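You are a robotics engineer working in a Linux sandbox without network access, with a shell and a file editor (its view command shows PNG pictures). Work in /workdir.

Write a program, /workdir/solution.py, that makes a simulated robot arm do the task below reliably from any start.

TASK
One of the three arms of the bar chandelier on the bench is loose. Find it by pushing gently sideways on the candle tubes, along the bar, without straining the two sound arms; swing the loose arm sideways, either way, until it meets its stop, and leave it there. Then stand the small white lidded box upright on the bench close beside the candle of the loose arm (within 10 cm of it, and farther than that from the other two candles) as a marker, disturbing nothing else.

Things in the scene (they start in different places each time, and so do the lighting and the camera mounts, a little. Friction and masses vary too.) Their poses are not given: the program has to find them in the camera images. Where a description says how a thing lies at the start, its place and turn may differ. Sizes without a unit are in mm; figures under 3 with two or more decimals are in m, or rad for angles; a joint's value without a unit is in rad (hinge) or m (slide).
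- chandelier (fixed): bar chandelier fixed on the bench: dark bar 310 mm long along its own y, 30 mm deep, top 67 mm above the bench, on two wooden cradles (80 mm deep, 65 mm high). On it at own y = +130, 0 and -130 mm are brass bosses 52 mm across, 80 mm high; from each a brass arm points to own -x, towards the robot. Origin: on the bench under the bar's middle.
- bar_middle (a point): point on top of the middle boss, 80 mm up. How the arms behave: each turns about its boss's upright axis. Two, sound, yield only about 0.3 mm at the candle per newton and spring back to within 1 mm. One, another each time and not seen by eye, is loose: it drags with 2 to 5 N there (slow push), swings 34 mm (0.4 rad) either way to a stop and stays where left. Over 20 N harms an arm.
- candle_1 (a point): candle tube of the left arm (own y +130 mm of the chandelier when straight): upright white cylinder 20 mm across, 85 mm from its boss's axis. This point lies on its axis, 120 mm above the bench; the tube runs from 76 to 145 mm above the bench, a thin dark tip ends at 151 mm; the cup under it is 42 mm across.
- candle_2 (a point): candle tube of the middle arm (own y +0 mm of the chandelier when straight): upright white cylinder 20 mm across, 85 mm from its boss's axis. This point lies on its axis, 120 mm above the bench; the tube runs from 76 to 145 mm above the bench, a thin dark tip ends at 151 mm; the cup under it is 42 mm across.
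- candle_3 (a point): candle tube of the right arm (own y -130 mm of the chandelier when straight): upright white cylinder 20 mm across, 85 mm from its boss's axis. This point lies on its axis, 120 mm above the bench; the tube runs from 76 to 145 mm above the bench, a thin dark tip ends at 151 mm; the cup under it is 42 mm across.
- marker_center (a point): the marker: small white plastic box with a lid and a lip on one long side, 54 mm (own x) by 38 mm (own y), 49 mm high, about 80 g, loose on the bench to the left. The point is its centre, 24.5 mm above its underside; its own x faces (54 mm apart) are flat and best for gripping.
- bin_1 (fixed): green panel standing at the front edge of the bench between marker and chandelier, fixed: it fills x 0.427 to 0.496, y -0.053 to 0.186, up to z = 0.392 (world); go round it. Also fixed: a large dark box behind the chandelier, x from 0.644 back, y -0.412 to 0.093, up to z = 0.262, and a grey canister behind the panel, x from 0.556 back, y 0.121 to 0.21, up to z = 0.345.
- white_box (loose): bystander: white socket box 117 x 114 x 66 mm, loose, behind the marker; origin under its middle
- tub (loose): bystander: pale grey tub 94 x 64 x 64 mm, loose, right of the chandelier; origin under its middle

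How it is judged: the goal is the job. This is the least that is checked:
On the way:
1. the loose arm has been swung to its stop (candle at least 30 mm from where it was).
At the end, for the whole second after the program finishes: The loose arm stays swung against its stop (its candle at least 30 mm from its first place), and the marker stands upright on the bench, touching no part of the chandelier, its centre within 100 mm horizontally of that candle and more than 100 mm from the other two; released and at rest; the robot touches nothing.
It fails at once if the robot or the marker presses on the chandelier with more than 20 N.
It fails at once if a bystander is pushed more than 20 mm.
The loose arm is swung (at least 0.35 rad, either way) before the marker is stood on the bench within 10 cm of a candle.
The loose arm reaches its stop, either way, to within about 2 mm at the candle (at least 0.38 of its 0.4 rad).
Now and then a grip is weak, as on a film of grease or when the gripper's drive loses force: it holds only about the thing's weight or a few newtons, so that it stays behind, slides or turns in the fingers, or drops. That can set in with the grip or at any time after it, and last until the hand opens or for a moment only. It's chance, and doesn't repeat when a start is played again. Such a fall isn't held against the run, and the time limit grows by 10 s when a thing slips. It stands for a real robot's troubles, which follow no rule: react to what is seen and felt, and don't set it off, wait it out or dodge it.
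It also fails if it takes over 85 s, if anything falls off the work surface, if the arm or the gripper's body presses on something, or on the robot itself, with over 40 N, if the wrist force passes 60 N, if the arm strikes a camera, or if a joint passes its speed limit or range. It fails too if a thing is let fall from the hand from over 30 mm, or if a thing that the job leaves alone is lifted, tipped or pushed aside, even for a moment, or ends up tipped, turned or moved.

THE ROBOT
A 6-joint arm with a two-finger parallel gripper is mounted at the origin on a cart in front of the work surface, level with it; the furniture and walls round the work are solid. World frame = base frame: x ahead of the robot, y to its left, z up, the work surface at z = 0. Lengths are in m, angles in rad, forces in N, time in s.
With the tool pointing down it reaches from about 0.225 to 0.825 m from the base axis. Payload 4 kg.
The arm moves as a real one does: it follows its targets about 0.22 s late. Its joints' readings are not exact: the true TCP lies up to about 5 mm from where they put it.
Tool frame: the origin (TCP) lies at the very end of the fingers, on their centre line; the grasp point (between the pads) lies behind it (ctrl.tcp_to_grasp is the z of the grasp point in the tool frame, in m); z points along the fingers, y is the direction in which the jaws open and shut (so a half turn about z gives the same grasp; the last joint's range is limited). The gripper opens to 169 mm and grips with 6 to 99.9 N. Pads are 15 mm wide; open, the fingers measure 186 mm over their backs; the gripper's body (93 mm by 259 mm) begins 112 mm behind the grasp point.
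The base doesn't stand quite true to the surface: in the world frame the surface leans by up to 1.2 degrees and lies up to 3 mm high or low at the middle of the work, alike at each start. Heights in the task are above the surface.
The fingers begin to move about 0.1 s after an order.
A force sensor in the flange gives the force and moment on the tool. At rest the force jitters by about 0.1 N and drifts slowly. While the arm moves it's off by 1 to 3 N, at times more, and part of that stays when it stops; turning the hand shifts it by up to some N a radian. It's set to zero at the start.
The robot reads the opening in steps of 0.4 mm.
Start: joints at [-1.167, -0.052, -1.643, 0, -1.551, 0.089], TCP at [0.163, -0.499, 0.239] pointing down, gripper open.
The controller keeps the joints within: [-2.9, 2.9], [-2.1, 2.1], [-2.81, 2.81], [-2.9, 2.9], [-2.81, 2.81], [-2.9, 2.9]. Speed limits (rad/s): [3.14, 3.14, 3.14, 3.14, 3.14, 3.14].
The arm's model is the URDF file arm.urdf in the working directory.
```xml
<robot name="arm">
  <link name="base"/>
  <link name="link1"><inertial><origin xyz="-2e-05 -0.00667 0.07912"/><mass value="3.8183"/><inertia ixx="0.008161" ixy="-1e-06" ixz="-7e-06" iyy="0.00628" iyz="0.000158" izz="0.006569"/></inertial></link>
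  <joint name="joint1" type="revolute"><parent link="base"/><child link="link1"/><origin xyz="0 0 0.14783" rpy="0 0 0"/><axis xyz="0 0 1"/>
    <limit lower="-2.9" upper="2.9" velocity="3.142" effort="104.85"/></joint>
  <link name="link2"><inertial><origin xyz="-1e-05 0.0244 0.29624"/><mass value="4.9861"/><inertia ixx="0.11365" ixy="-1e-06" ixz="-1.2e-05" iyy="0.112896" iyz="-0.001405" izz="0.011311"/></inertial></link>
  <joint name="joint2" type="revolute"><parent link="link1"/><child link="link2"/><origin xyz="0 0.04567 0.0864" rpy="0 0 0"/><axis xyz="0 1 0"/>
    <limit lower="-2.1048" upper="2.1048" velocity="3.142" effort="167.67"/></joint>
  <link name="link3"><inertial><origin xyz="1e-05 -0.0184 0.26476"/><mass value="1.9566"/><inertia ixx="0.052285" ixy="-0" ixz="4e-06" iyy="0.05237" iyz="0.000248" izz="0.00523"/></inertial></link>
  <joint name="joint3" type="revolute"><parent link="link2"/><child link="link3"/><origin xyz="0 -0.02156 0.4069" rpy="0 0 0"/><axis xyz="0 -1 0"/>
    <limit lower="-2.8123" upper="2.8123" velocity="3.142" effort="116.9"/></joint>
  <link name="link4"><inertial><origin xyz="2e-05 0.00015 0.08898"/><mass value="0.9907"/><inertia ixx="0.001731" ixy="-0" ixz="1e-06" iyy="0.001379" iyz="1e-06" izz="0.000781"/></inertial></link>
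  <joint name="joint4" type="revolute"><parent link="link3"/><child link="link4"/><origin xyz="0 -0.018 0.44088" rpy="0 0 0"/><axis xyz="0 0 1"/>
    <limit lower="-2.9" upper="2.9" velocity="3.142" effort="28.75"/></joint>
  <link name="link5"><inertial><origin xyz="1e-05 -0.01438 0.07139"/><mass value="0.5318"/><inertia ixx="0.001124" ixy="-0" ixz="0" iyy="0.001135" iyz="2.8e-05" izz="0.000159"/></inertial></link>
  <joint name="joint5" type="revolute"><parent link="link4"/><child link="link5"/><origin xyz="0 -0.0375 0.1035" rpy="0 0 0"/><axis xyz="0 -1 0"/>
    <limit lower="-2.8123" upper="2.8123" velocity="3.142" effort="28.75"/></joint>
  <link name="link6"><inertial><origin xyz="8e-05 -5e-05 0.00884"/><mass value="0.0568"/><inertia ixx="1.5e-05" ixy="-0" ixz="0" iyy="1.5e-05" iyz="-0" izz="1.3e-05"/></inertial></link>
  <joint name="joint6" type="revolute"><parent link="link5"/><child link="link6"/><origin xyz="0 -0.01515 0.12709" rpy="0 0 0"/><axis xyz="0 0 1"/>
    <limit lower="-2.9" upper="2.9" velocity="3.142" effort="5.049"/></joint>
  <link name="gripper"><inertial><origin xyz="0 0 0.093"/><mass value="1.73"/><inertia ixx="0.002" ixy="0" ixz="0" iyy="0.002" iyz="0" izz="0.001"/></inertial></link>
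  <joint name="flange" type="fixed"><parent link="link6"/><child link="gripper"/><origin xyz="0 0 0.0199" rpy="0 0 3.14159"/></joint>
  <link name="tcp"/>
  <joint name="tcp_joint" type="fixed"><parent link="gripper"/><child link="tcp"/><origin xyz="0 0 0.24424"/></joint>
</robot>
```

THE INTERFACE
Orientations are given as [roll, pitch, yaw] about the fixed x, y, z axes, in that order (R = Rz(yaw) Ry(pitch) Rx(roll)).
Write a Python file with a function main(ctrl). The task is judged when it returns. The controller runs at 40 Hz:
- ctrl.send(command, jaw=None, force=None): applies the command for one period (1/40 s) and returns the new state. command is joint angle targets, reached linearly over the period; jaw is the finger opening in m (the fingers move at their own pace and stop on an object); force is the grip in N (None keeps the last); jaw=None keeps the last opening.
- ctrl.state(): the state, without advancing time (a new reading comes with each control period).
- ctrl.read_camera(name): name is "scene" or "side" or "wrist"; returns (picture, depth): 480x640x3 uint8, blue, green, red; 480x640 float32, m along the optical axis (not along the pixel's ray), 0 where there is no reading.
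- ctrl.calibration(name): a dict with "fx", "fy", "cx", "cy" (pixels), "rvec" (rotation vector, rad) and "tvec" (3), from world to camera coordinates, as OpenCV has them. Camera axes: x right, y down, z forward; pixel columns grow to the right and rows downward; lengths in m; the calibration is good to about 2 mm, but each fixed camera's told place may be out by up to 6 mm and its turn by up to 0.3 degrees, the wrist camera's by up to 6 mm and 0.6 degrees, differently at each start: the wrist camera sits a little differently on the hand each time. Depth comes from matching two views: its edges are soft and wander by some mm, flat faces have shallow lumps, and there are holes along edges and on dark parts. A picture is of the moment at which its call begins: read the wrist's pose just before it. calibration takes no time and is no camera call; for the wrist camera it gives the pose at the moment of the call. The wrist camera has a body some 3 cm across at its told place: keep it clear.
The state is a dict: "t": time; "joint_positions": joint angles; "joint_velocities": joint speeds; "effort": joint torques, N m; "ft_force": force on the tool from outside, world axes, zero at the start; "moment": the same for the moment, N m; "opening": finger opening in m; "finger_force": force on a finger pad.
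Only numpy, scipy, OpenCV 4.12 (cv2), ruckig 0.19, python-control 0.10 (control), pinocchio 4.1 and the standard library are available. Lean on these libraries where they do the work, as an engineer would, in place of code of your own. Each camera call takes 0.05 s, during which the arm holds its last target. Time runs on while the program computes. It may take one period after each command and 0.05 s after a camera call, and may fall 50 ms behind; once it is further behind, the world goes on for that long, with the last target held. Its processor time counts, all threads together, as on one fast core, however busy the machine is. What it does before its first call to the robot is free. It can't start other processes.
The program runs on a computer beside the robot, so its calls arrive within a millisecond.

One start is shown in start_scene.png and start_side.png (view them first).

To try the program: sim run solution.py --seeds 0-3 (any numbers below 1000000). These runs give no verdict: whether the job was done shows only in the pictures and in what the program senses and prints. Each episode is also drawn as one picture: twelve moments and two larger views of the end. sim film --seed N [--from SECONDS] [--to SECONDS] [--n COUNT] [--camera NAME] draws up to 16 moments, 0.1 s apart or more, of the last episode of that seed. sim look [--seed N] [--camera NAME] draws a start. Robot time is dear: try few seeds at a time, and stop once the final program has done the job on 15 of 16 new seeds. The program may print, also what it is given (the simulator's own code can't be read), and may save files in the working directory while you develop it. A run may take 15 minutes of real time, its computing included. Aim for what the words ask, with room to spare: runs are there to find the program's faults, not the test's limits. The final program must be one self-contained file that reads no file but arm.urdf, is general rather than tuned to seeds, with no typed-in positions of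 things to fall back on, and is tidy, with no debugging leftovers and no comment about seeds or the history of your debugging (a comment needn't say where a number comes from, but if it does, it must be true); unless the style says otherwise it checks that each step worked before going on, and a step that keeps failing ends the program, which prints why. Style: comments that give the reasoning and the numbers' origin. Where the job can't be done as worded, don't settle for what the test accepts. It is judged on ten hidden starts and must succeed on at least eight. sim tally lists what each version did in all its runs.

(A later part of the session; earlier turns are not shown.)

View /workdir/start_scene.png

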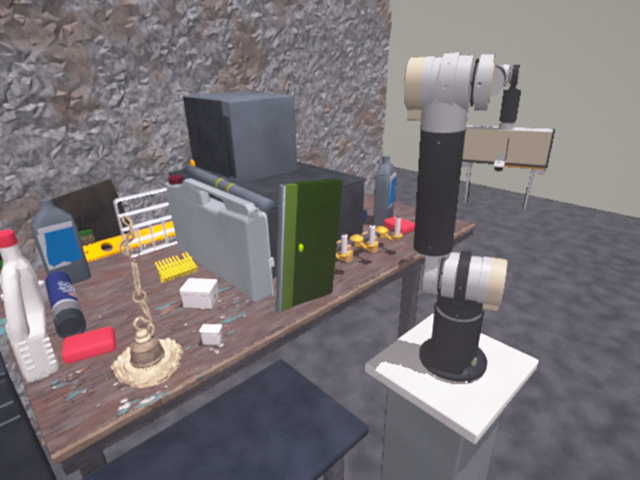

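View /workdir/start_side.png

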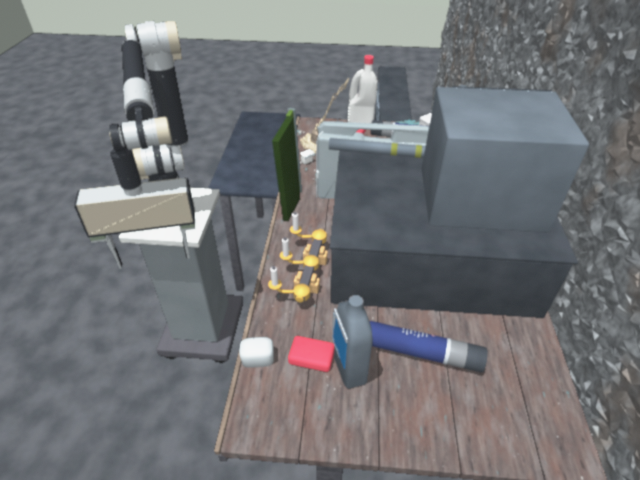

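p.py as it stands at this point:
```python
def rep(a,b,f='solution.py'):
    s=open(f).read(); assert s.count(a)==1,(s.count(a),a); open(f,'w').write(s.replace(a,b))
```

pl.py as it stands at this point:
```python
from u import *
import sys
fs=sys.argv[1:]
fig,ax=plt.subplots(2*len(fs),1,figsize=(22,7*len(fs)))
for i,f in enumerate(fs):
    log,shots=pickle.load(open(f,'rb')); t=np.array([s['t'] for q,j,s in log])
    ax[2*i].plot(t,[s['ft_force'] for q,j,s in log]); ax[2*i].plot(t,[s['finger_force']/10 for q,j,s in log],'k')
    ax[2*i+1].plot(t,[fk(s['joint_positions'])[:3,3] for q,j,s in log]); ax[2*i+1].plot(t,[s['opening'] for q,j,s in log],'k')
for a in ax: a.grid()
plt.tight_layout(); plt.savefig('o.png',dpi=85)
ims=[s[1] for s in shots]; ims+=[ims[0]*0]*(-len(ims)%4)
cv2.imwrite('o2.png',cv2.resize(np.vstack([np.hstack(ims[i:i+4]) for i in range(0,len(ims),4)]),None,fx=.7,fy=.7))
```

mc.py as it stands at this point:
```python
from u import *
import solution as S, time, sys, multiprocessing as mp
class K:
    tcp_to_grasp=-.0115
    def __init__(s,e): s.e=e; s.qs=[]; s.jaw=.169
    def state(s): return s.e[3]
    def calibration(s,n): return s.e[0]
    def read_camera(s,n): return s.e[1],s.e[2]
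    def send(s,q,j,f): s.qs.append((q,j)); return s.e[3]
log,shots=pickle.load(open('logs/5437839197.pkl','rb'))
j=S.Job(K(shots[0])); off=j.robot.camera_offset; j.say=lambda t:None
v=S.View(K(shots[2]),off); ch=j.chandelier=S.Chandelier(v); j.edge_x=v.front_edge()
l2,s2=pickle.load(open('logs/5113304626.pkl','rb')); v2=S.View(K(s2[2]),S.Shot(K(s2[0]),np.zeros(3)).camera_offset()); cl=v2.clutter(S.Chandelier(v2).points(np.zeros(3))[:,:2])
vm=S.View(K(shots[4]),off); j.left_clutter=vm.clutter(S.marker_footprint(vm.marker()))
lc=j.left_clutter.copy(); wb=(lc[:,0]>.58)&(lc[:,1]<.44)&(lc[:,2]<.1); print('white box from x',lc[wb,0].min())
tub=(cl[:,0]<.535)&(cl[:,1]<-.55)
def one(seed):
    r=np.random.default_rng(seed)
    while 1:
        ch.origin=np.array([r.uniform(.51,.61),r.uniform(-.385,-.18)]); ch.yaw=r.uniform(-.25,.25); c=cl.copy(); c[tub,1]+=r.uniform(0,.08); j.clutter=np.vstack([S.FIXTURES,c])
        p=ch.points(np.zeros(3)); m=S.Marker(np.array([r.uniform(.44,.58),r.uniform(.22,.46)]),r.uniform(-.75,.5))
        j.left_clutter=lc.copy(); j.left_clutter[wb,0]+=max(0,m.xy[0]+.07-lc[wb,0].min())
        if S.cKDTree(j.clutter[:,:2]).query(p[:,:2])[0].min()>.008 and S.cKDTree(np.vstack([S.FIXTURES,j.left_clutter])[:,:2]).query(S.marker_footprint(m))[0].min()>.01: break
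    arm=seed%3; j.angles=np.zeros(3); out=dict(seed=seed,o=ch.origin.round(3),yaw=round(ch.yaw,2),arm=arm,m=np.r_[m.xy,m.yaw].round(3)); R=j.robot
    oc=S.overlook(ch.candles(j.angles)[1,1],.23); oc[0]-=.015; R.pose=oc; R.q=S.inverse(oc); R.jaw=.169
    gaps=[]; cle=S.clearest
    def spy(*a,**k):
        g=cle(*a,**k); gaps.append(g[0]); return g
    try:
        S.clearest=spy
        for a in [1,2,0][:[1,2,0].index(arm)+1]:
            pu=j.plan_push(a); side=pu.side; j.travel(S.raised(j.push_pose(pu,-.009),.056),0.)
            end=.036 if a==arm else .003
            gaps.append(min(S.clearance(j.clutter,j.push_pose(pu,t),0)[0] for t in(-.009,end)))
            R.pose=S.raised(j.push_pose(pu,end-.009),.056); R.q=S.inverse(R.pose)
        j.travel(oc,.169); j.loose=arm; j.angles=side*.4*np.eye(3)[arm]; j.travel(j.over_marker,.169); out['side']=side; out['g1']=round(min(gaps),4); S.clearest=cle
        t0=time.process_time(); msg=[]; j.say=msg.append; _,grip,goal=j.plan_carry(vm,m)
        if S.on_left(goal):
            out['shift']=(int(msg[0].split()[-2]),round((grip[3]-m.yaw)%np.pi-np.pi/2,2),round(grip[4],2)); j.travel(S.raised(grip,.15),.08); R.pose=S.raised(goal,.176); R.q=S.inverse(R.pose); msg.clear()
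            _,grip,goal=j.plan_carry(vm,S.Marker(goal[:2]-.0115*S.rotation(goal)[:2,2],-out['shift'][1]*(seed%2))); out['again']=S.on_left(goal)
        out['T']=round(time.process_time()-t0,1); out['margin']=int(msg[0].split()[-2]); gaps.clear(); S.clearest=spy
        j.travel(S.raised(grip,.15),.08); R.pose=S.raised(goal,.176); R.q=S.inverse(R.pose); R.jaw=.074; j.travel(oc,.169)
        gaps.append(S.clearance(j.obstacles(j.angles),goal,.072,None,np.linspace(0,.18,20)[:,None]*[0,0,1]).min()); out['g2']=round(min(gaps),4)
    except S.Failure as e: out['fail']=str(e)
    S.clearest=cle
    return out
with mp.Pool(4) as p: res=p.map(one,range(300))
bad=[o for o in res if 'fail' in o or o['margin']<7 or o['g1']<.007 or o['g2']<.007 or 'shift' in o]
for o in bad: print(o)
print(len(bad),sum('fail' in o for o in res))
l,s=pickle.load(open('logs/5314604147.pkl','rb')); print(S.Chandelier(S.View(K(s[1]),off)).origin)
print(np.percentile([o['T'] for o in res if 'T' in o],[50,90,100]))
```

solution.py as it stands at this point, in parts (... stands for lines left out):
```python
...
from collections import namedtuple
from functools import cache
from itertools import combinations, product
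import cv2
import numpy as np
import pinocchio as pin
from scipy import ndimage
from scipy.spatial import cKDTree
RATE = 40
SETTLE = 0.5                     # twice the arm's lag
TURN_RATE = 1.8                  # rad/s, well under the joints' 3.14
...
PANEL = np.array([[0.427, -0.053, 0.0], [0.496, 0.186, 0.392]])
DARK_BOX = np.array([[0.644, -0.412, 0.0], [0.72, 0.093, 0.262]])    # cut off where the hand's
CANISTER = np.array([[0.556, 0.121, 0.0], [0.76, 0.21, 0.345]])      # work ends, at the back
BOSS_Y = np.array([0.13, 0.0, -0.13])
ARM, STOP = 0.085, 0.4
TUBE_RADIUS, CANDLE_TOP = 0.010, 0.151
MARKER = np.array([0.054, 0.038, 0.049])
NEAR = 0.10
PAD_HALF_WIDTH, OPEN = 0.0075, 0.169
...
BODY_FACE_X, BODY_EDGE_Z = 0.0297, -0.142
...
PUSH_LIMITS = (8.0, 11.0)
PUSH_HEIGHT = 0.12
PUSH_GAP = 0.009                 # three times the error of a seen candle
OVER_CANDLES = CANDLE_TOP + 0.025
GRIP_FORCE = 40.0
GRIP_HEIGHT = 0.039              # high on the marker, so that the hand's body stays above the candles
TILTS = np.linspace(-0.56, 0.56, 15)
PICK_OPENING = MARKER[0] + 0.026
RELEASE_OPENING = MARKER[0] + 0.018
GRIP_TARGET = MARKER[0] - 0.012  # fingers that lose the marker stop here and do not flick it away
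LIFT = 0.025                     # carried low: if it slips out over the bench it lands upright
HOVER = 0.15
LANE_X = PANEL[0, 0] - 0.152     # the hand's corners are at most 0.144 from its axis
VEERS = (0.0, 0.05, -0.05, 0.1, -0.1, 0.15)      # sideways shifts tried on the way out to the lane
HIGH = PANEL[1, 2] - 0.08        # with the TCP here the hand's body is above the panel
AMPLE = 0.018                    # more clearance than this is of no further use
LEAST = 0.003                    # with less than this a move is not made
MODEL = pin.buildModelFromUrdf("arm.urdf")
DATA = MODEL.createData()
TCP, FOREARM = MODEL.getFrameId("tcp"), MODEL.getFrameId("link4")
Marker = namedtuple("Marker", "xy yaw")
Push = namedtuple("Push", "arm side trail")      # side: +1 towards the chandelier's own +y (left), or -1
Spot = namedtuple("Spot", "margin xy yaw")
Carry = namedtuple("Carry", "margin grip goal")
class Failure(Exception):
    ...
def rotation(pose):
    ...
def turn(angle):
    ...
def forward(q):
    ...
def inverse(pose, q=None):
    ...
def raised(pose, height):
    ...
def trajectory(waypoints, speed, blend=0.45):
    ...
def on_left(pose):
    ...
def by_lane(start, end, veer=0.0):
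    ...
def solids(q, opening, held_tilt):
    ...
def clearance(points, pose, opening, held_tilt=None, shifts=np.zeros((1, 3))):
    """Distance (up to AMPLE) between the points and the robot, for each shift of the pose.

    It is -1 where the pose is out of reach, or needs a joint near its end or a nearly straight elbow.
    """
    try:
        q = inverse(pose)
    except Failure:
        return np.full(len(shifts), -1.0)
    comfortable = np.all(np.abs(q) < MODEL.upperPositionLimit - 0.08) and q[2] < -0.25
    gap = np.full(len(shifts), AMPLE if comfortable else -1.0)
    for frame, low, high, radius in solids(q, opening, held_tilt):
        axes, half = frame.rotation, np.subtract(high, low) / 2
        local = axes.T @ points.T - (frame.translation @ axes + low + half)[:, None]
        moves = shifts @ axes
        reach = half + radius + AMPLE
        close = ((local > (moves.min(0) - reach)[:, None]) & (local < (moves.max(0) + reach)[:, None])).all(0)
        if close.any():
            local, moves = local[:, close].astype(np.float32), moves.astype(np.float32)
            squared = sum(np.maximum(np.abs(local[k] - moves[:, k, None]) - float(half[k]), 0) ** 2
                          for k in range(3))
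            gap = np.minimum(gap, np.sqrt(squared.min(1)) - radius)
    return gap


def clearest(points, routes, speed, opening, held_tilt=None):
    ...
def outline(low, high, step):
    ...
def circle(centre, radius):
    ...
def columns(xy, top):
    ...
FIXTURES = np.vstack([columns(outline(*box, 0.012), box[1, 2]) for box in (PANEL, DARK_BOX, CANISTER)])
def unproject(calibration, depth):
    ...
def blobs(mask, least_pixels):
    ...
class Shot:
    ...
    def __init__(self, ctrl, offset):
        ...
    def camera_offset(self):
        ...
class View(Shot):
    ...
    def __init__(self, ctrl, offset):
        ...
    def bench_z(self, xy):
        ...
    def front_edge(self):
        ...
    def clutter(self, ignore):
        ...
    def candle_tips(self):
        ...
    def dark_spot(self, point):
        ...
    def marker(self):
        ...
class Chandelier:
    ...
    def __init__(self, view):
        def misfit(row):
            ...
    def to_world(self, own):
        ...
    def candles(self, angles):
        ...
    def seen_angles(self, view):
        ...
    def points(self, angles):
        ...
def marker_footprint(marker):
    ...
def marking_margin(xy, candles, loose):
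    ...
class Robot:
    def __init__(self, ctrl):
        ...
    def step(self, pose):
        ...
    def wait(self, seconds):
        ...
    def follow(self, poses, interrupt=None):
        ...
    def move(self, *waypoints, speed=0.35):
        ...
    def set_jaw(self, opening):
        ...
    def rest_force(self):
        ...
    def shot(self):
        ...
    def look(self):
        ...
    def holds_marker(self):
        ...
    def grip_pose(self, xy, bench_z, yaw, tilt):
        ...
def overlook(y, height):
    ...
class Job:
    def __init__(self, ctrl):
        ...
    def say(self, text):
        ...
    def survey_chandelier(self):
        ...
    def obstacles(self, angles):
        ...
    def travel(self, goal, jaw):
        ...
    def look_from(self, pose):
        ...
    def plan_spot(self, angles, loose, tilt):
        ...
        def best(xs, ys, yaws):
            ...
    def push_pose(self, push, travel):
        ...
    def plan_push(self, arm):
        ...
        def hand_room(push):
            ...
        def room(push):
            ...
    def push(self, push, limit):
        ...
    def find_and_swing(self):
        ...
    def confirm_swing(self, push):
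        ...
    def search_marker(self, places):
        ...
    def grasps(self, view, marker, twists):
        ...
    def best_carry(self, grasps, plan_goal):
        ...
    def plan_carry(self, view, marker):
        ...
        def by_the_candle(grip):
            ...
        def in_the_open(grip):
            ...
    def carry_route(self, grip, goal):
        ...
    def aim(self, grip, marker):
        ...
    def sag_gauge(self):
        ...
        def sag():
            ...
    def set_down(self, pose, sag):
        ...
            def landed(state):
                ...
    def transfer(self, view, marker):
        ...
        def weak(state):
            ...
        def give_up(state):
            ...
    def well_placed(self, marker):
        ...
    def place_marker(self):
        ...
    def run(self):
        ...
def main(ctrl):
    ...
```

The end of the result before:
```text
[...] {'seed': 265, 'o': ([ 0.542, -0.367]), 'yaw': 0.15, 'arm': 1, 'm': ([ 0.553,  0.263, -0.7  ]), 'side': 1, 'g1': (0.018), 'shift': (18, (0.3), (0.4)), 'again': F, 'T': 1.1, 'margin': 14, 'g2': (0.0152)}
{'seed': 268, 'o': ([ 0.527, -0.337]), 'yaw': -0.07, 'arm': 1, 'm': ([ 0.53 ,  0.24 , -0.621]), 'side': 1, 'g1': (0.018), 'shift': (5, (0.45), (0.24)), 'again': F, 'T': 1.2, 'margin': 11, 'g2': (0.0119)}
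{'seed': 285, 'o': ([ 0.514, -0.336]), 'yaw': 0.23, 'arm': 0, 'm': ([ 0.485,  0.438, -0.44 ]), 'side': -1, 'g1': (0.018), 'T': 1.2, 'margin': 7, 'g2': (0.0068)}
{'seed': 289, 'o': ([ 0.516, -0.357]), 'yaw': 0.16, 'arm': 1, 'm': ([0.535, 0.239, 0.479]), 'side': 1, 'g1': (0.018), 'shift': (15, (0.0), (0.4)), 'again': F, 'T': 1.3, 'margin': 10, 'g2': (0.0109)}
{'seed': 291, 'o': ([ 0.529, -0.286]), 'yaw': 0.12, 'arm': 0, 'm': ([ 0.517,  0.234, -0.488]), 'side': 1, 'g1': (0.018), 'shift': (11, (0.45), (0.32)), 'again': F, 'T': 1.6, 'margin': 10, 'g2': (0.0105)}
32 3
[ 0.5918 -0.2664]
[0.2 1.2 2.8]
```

```bash
cd /workdir; python3 - <<'E'
from p import rep
rep('''    comfortable = np.all(np.abs(q) < MODEL.upperPositionLimit - 0.08) and q[2] < -0.25
''','''    spare = 0.2 if len(shifts) > 1 else 0.05     # shifted poses need somewhat other angles than q
    comfortable = np.all(np.abs(q) < MODEL.upperPositionLimit - spare) and q[2] < -0.25
''')
s=open('mc.py').read()
s=s.replace(" or 'shift' in o"," or o.get('again')").replace("out['side']=side;","out['side']=side; out['spot']=j.plan_spot(j.angles,arm,0.).margin; out['tub']=c[tub,1].max();").replace("range(300)","range(600)")
open('mc.py','w').write(s)
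E
OMP_NUM_THREADS=1 OPENBLAS_NUM_THREADS=1 python3 mc.py | sed 's/np.float64//g;s/array//g;s/np.False_/F/'
cat solution.py tail.py > dev.py; sim run dev.py --seeds 101,103 || (sim run dev.py --seeds 101; sim run dev.py --seeds 103)
```

```text
white box from x 0.6109317760383531
{'seed': 93, 'o': ([ 0.554, -0.228]), 'yaw': -0.23, 'arm': 0, 'm': ([0.58 , 0.256, 0.118]), 'side': 1, 'spot': (-0.007736913859844208), 'tub': (-0.5408696908577553), 'g1': (0.0058), 'T': 0.8, 'margin': 16, 'g2': (0.017)}
{'seed': 197, 'o': ([ 0.512, -0.383]), 'yaw': -0.19, 'arm': 2, 'm': ([ 0.452,  0.229, -0.473]), 'side': 1, 'spot': (0.0), 'tub': (-0.5507696030853488), 'g1': (0.018), 'shift': (17, (0.3), (0.48)), 'fail': 'there is no room to take the marker and stand it by the loose candle'}
{'seed': 285, 'o': ([ 0.514, -0.336]), 'yaw': 0.23, 'arm': 0, 'm': ([ 0.485,  0.438, -0.44 ]), 'side': -1, 'spot': (0.005356777459383011), 'tub': (-0.6154521695013185), 'g1': (0.018), 'T': 0.8, 'margin': 7, 'g2': (0.0068)}
{'seed': 412, 'o': ([ 0.513, -0.229]), 'yaw': -0.12, 'arm': 1, 'm': ([0.535, 0.287, 0.266]), 'side': -1, 'spot': (0.00951159093528986), 'tub': (-0.5591891577555772), 'g1': (0.0173), 'T': 0.7, 'margin': 6, 'g2': (0.0063)}
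{'seed': 522, 'o': ([ 0.511, -0.251]), 'yaw': 0.24, 'arm': 0, 'm': ([0.578, 0.332, 0.087]), 'side': 1, 'spot': (0.0), 'tub': (-0.6016186090265468), 'g1': (0.017), 'fail': 'there is no room to take the marker and stand it by the loose candle'}
{'seed': 545, 'o': ([ 0.514, -0.341]), 'yaw': -0.24, 'arm': 2, 'm': ([ 0.536,  0.248, -0.709]), 'side': 1, 'spot': (0.005702624097466469), 'tub': (-0.5416074806988285), 'g1': (0.018), 'shift': (11, (0.45), (0.32)), 'again': F, 'T': 0.9, 'margin': 6, 'g2': (0.0082)}
6 2
[ 0.5918 -0.2664]
[0.2 1.  3. ]
seed 101: ran (38.96 s, 0.48 s of it while the program computed)
  peaks (forces smoothed over 0.04 s; joint_speed as a share of its limit): {'wrist_N': 8.65, 'joint_speed': 0.63}
  printed:
      3.3 s  chandelier at [ 0.576 -0.205], turned 0.05 rad
     17.5 s  candle 2 pushed left: 35.9 mm at 8.0 N
     20.7 s  arms seen at [ 0.001  0.403 -0.003] rad
     23.9 s  taking the marker from [0.517 0.233] to the loose candle, hand tilted 0.40 rad, least margin 15 mm
     37.6 s  marker at [ 0.438 -0.194]: 20 mm from the chandelier, [125.  62. 156.] mm from the candles
     37.6 s  done: the arm of candle 2 is the loose one
    logs/6271907506.pkl
seed 103: ran (66.26 s, 1.36 s of it while the program computed)
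  peaks (forces smoothed over 0.04 s; joint_speed as a share of its limit): {'wrist_N': 10.44, 'joint_speed': 0.65}
  printed:
      3.3 s  chandelier at [ 0.57  -0.215], turned 0.13 rad
     11.2 s  candle 2 pushed right: 2.2 mm at 8.2 N
     17.7 s  candle 3 pushed left: 2.3 mm at 8.2 N
     31.4 s  candle 1 pushed left: 38.6 mm at 8.4 N
     34.8 s  arms seen at [ 0.402 -0.007  0.005] rad
     38.0 s  taking the marker from [0.502 0.248] into the open, hand tilted 0.40 rad, least margin 16 mm
     49.3 s  marker at [0.522 0.309]: 331 mm from the chandelier, [376. 536. 664.] mm from the candles
     50.1 s  taking the marker from [0.522 0.309] to the loose candle, hand tilted -0.24 rad, least margin 16 mm
     64.9 s  marker at [ 0.444 -0.118]: 17 mm from the chandelier, [ 60. 117. 245.] mm from the candles
     64.9 s  done: the arm of candle 1 is the loose one
    logs/6302792756.pkl
seed 101 drawn, picture: /workdir/pics/film_37_101.png
seed 103 drawn, picture: /workdir/pics/film_37_103.png
2 run
```

```bash
cd /workdir; python3 pl.py logs/6271907506.pkl logs/6302792756.pkl
```

View /workdir/o.png

View /workdir/o2.png

```bash
cd /workdir; sed -n 1,215p solution.py; awk 'length>120' solution.py
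```

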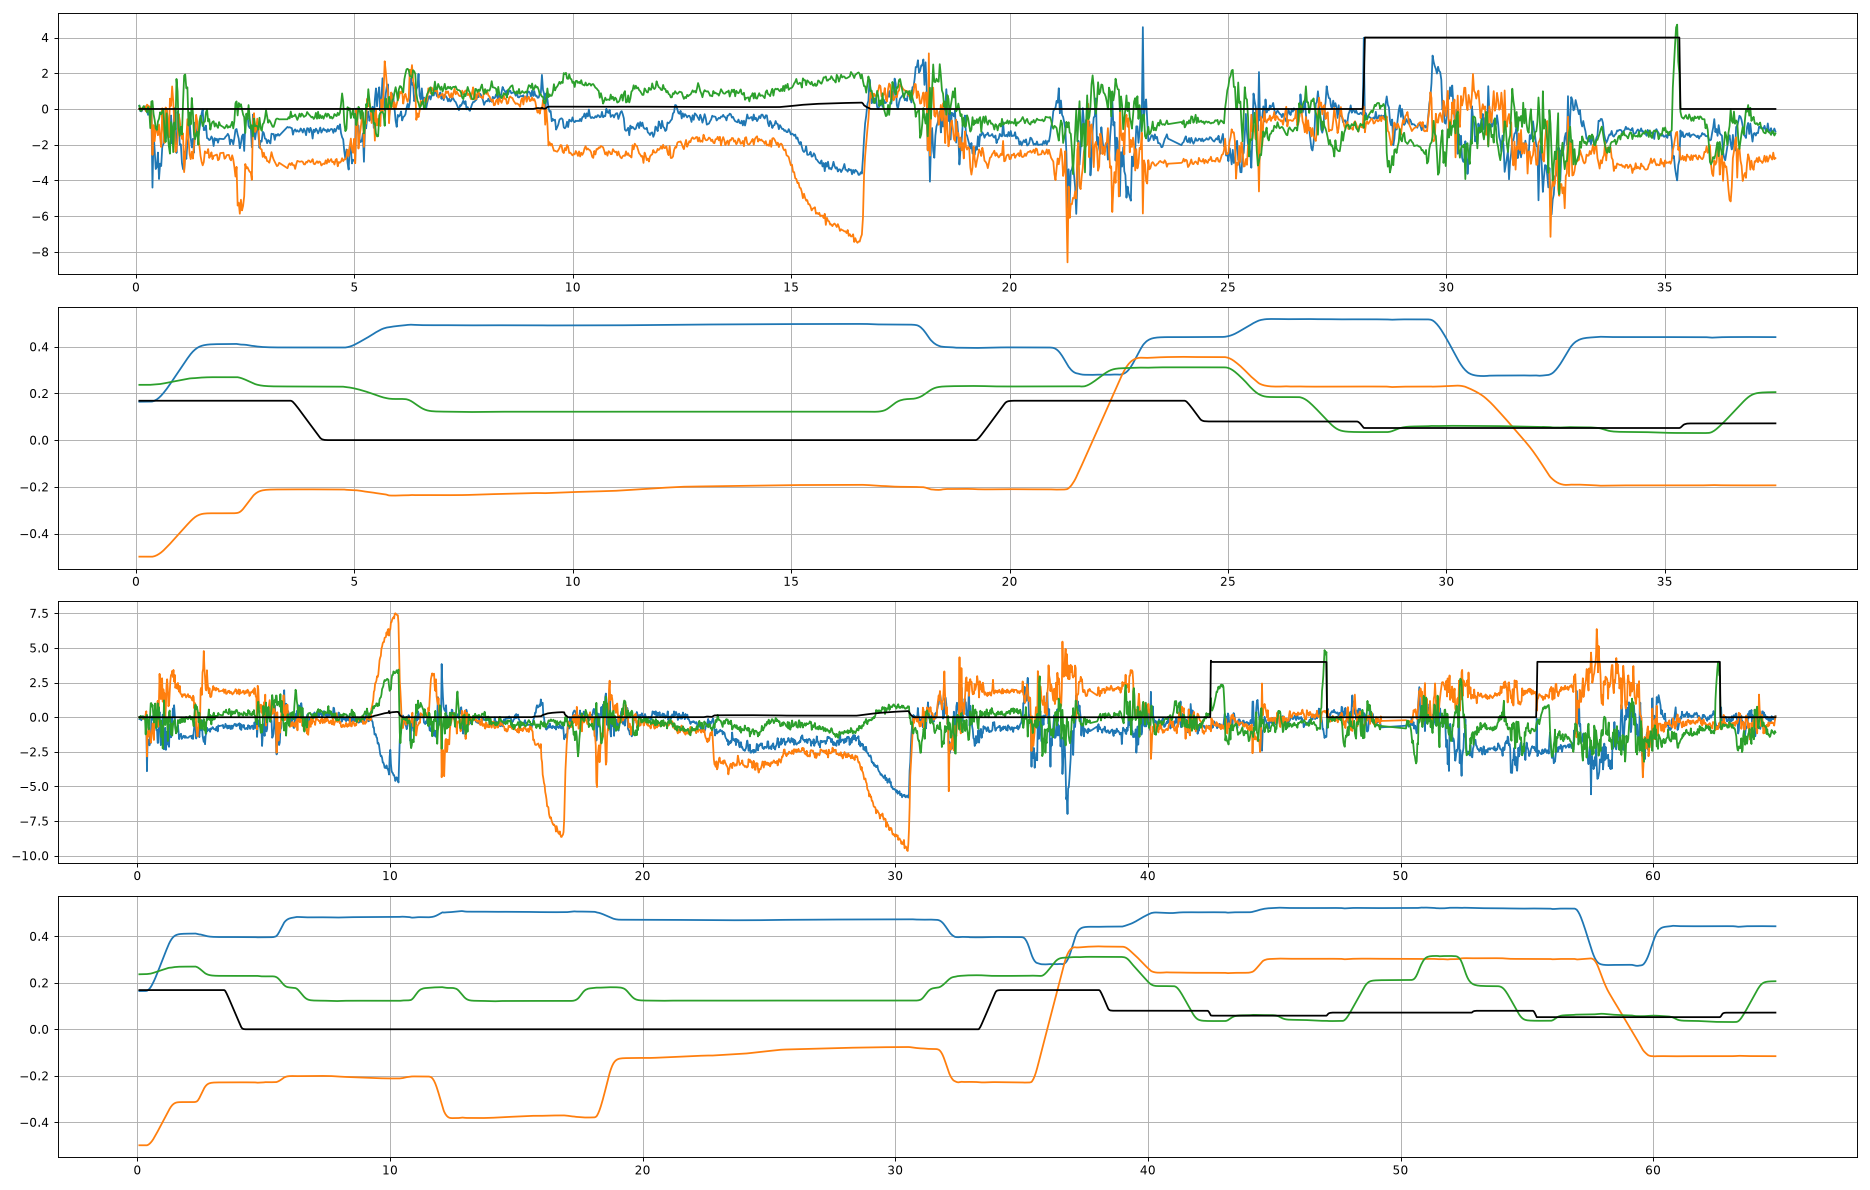

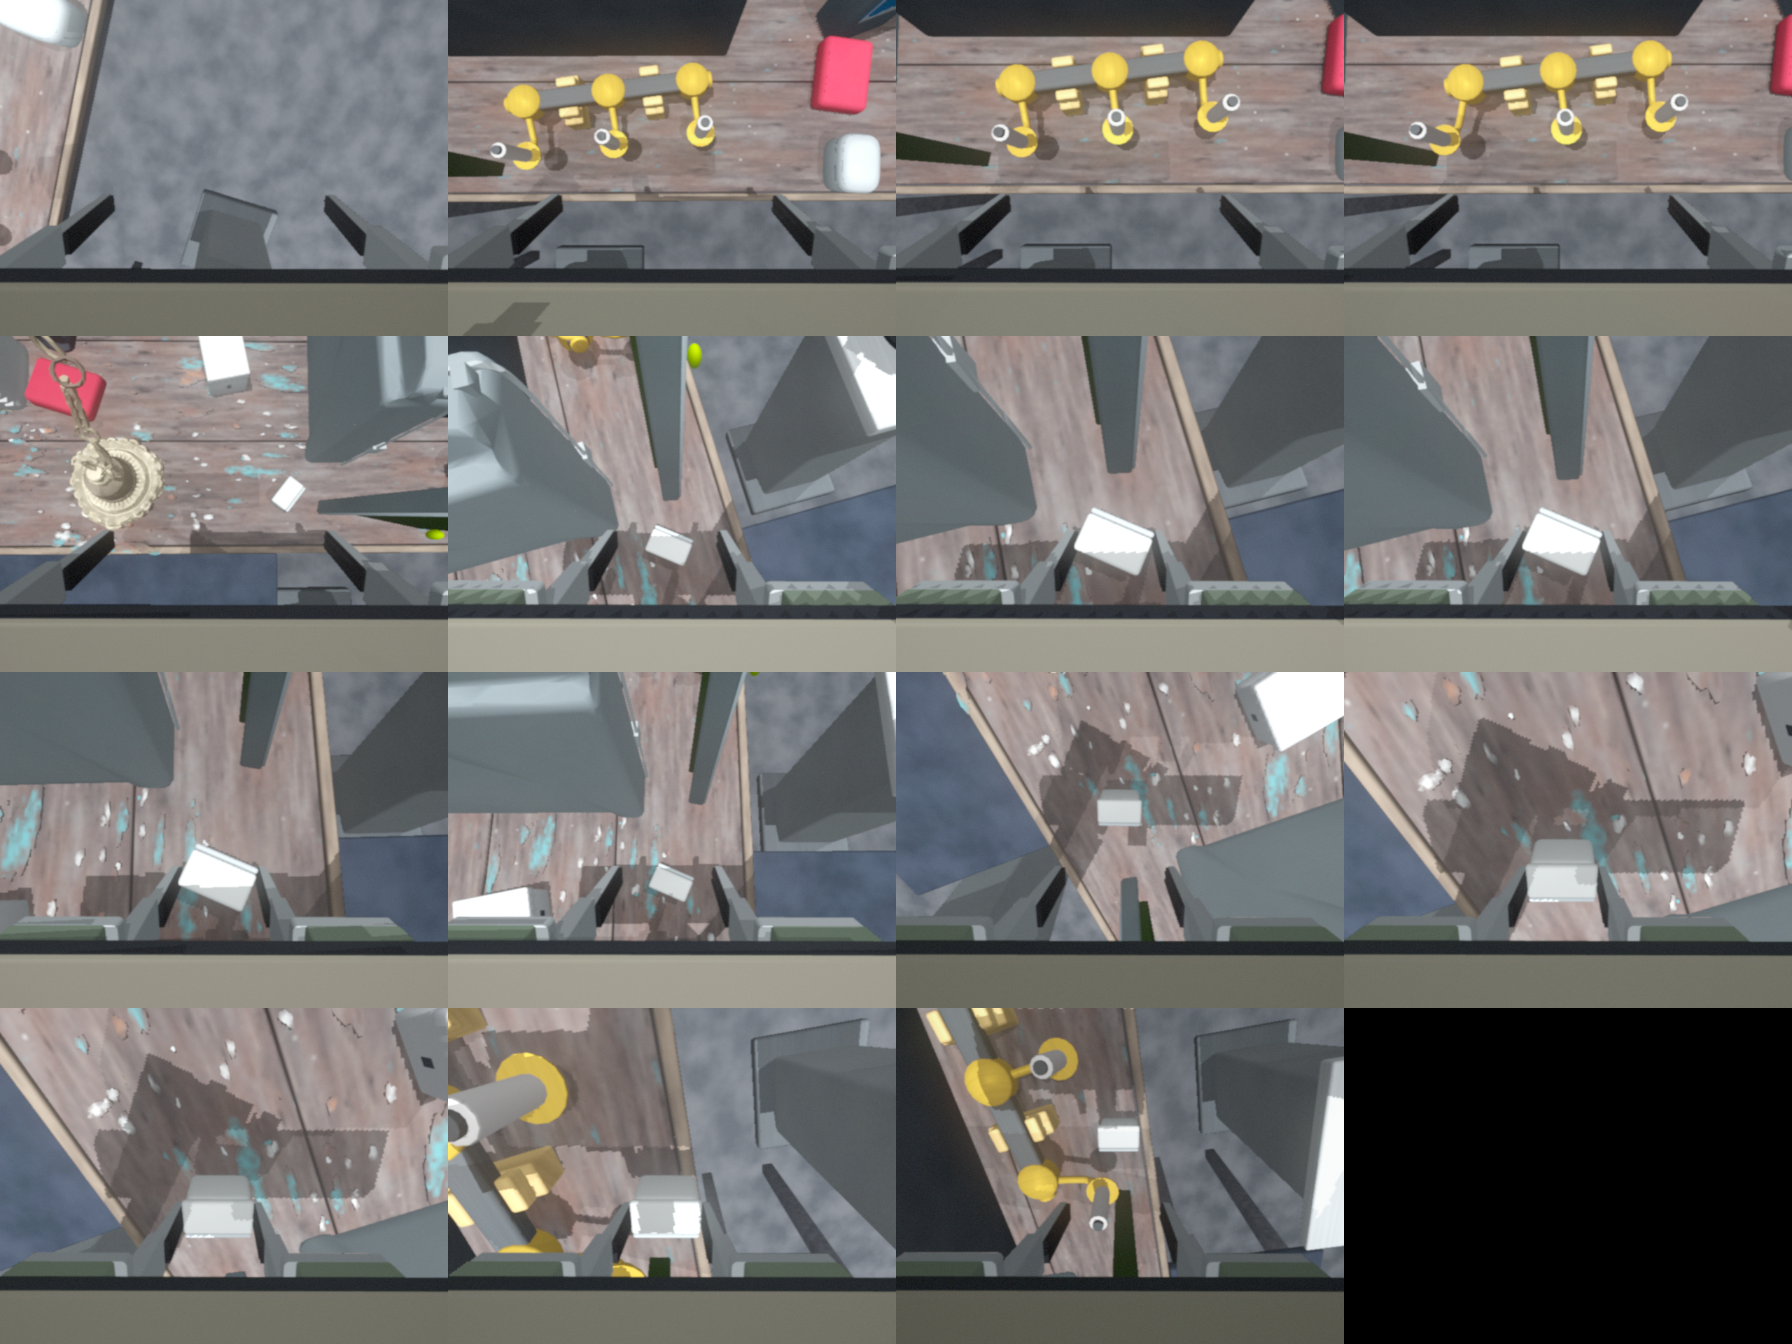

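```text
"""Find the chandelier's loose arm by touch, swing it to its stop and mark it with the white box.

All looking is done with the wrist camera, which is first calibrated on the hand itself. The bench
is cramped, so the push direction, the grasp and the marker's spot are chosen by their clearance:
hand and forearm are a few rounded boxes, everything else is a cloud of points.

A pose is [x, y, z, yaw, tilt, roll] of the TCP. With tilt = roll = 0 the fingers point down and yaw
is the heading of the camera's side of the hand; tilt turns the hand about the jaws' axis.
"""
from collections import namedtuple
from functools import cache
from itertools import combinations, product

import cv2
import numpy as np
import pinocchio as pin
from scipy import ndimage
from scipy.spatial import cKDTree

RATE = 40
SETTLE = 0.5                     # twice the arm's lag
TURN_RATE = 1.8                  # rad/s, well under the joints' 3.14

# Sizes from the task description.
PANEL = np.array([[0.427, -0.053, 0.0], [0.496, 0.186, 0.392]])
DARK_BOX = np.array([[0.644, -0.412, 0.0], [0.72, 0.093, 0.262]])    # cut off where the hand's
CANISTER = np.array([[0.556, 0.121, 0.0], [0.76, 0.21, 0.345]])      # work ends, at the back
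BOSS_Y = np.array([0.13, 0.0, -0.13])
ARM, STOP = 0.085, 0.4
TUBE_RADIUS, CANDLE_TOP = 0.010, 0.151
MARKER = np.array([0.054, 0.038, 0.049])
NEAR = 0.10
PAD_HALF_WIDTH, OPEN = 0.0075, 0.169

# The camera's side of the gripper's body and its lower edge (tool frame), measured in depth images.
BODY_FACE_X, BODY_EDGE_Z = 0.0297, -0.142

# The loose arm drags with up to 5 N and the sensor wanders by 1 to 2 N, so 8 N means "does not give".
# The higher limit is for a second round; both are far below the 20 N that harm an arm.
PUSH_LIMITS = (8.0, 11.0)
PUSH_HEIGHT = 0.12
PUSH_GAP = 0.009                 # three times the error of a seen candle
OVER_CANDLES = CANDLE_TOP + 0.025

GRIP_FORCE = 40.0
GRIP_HEIGHT = 0.039              # high on the marker, so that the hand's body stays above the candles
TILTS = np.linspace(-0.56, 0.56, 15)
PICK_OPENING = MARKER[0] + 0.026
RELEASE_OPENING = MARKER[0] + 0.018
GRIP_TARGET = MARKER[0] - 0.012  # fingers that lose the marker stop here and do not flick it away
LIFT = 0.025                     # carried low: if it slips out over the bench it lands upright
HOVER = 0.15

LANE_X = PANEL[0, 0] - 0.152     # the hand's corners are at most 0.144 from its axis
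VEERS = (0.0, 0.05, -0.05, 0.1, -0.1, 0.15)      # sideways shifts tried on the way out to the lane
HIGH = PANEL[1, 2] - 0.08        # with the TCP here the hand's body is above the panel
AMPLE = 0.018                    # more clearance than this is of no further use
LEAST = 0.003                    # with less than this a move is not made

MODEL = pin.buildModelFromUrdf("arm.urdf")
DATA = MODEL.createData()
TCP, FOREARM = MODEL.getFrameId("tcp"), MODEL.getFrameId("link4")

Marker = namedtuple("Marker", "xy yaw")
Push = namedtuple("Push", "arm side trail")      # side: +1 towards the chandelier's own +y (left), or -1
Spot = namedtuple("Spot", "margin xy yaw")
Carry = namedtuple("Carry", "margin grip goal")


class Failure(Exception):
    """A step that cannot be done; the message says why."""


# ---------------------------------------------------------------- kinematics and paths

def rotation(pose):
    return pin.rpy.rpyToMatrix(np.pi + pose[5], -pose[4], pose[3])


def turn(angle):
    return np.array([[np.cos(angle), -np.sin(angle)], [np.sin(angle), np.cos(angle)]])


def forward(q):
    pin.framesForwardKinematics(MODEL, DATA, q)
    return DATA.oMf[TCP].copy()


def inverse(pose, q=None):
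    """Joint angles for a pose by Newton's method, from q or from the elbow-up, hand-down posture."""
    if q is None:
        azimuth = np.arctan2(pose[1], pose[0])
        q = np.array([azimuth, 0.1, -1.6, 0.0, -1.45, azimuth - pose[3]])
    goal = rotation(pose)
    for _ in range(50):
        tcp = forward(q)
        error = np.concatenate([pose[:3] - tcp.translation, pin.log3(goal @ tcp.rotation.T)])
        if error @ error < 1e-11:
            return q
        step = np.linalg.solve(pin.computeFrameJacobian(MODEL, DATA, q, TCP, pin.LOCAL_WORLD_ALIGNED), error)
        q = q + step * min(1.0, 0.4 / np.abs(step).max())
    raise Failure(f"the pose {np.round(pose, 3)} is out of reach")


def raised(pose, height):
    return pose + [0, 0, height, 0, 0, 0]


def trajectory(waypoints, speed, blend=0.45):
    """One pose per period along straight legs; a moving average rounds the start, corners and end."""
    waypoints = np.array(waypoints)
    legs = np.diff(waypoints, axis=0)
    last_joint = np.arctan2(waypoints[:, 1], waypoints[:, 0]) - waypoints[:, 3]
    turning = np.abs(np.c_[np.diff(last_joint), legs[:, 3], 2 * legs[:, 4:]]).max(1)
    durations = np.maximum(np.linalg.norm(legs[:, :3], axis=1) / speed, turning / TURN_RATE)
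    times = np.r_[0, np.cumsum(durations + 1e-6)]
    ticks = np.arange(-blend / 2, times[-1] + blend / 2 + 1 / RATE, 1 / RATE)
    poses = np.column_stack([np.interp(ticks, times, column) for column in waypoints.T])
    window = np.hanning(2 * int(blend * RATE / 2) + 1)
    return ndimage.convolve1d(poses, window / window.sum(), axis=0, mode="nearest")


def on_left(pose):
    return pose[1] > PANEL[:, 1].mean()


def by_lane(start, end, veer=0.0):
    """Waypoints out to the lane in front of the bench, along it (round the panel) and in again."""
    leave = np.r_[LANE_X, start[1] + veer, start[2:]]
    enter = np.r_[LANE_X, end[1:]]
    for pose in (leave, enter):      # the last joint (azimuth less yaw) ends at 2.9 rad
        azimuth = np.arctan2(pose[1], pose[0])
        pose[3] = np.clip(pose[3], azimuth - 2.65, azimuth + 2.65)
    beside_panel = []
    if on_left(start) != on_left(end):
        # Here the hand is upright and its bracket faces away from the panel.
        ends = PANEL[::-1, 1] if start[1] > end[1] else PANEL[:, 1]
        beside_panel = [np.array([LANE_X, y, pose[2], np.clip(pose[3], -1.2, 1.2), 0, 0])
                        for y, pose in zip(ends, (start, end))]
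    return [start, leave, *beside_panel, enter, end]


# ---------------------------------------------------------------- clearance

def solids(q, opening, held_tilt):
    """Rounded boxes (frame, low corner, high corner, radius) round the hand, wrist and forearm.

    Their sizes are from the task description and from depth images of the robot.
    """
    tool = forward(q)
    forearm = DATA.oMf[FOREARM].copy()
    jaw = opening / 2
    parts = [(tool, (-0.0075, -jaw - 0.010, -0.065), (0.0075, jaw + 0.010, 0.0), 0),       # fingers
             (tool, (-0.013, -jaw - 0.012, -0.124), (0.013, jaw + 0.012, -0.065), 0),      # their roots
             (tool, (-0.031, -jaw - 0.048, -0.14), (0.031, jaw + 0.048, -0.1235), 0),      # their slides
             (tool, (-0.063, -0.13, -0.245), (0.031, 0.13, -0.135), 0),                    # body, bracket
             (tool, (0.03, 0.012, -0.224), (0.083, 0.012, -0.224), 0.024),                 # camera
             (tool, (0, 0, -0.39), (0, 0, -0.245), 0.033),                                 # wrist
             (forearm, (0, -0.055, 0.1035), (0, 0.045, 0.1035), 0.035),                    # wrist drive
             (forearm, (0, 0, -0.3), (0, 0, 0.1035), 0.04)]                                # forearm
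    if held_tilt is not None:
        # The marker's top is level when the hand has the tilt with which it was gripped.
        frame = tool * pin.SE3(pin.rpy.rpyToMatrix(0, -held_tilt, 0), np.array([0, 0, -0.0115]))
        across, along = MARKER[1] / 2 + 0.002, MARKER[0] / 2
        parts.append((frame, (-across, -along, GRIP_HEIGHT - MARKER[2]), (across, along, GRIP_HEIGHT), 0))
    return parts


def clearance(points, pose, opening, held_tilt=None, shifts=np.zeros((1, 3))):
    """Distance (up to AMPLE) between the points and the robot, for each shift of the pose.

    It is -1 where the pose is out of reach, or needs a joint near its end or a nearly straight elbow.
    """
    try:
        q = inverse(pose)
    except Failure:
        return np.full(len(shifts), -1.0)
    spare = 0.2 if len(shifts) > 1 else 0.05     # shifted poses need somewhat other angles than q
    comfortable = np.all(np.abs(q) < MODEL.upperPositionLimit - spare) and q[2] < -0.25
    gap = np.full(len(shifts), AMPLE if comfortable else -1.0)
    for frame, low, high, radius in solids(q, opening, held_tilt):
        axes, half = frame.rotation, np.subtract(high, low) / 2
        local = axes.T @ points.T - (frame.translation @ axes + low + half)[:, None]
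        moves = shifts @ axes
        reach = half + radius + AMPLE
        close = ((local > (moves.min(0) - reach)[:, None]) & (local < (moves.max(0) + reach)[:, None])).all(0)
        if close.any():
            local, moves = local[:, close].astype(np.float32), moves.astype(np.float32)
            squared = sum(np.maximum(np.abs(local[k] - moves[:, k, None]) - float(half[k]), 0) ** 2
                          for k in range(3))
            gap = np.minimum(gap, np.sqrt(squared.min(1)) - radius)
    return gap


def clearest(points, routes, speed, opening, held_tilt=None):
    """(clearance, trajectory) of the first route with room to spare, or else of the roomiest."""
    tried = []
    for waypoints in routes:
        poses = trajectory(waypoints, speed)
        gap = min(clearance(points, pose, opening, held_tilt)[0] for pose in [*poses[::3], poses[-1]])
        tried.append((gap, poses))
        if gap > AMPLE - 0.004:
            break
    return max(tried, key=lambda entry: entry[0])


def outline(low, high, step):
    corners = np.array([low[:2], (low[0], high[1]), high[:2], (high[0], low[1])], float)
    return np.vstack([np.linspace(a, b, int(np.linalg.norm(b - a) / step) + 1, endpoint=False)
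                      for a, b in zip(corners, np.roll(corners, 1, axis=0))])


def circle(centre, radius):
    angles = np.linspace(0, 2 * np.pi, int(2 * np.pi * radius / 0.007), endpoint=False)
    return centre + radius * np.c_[np.cos(angles), np.sin(angles)]
```

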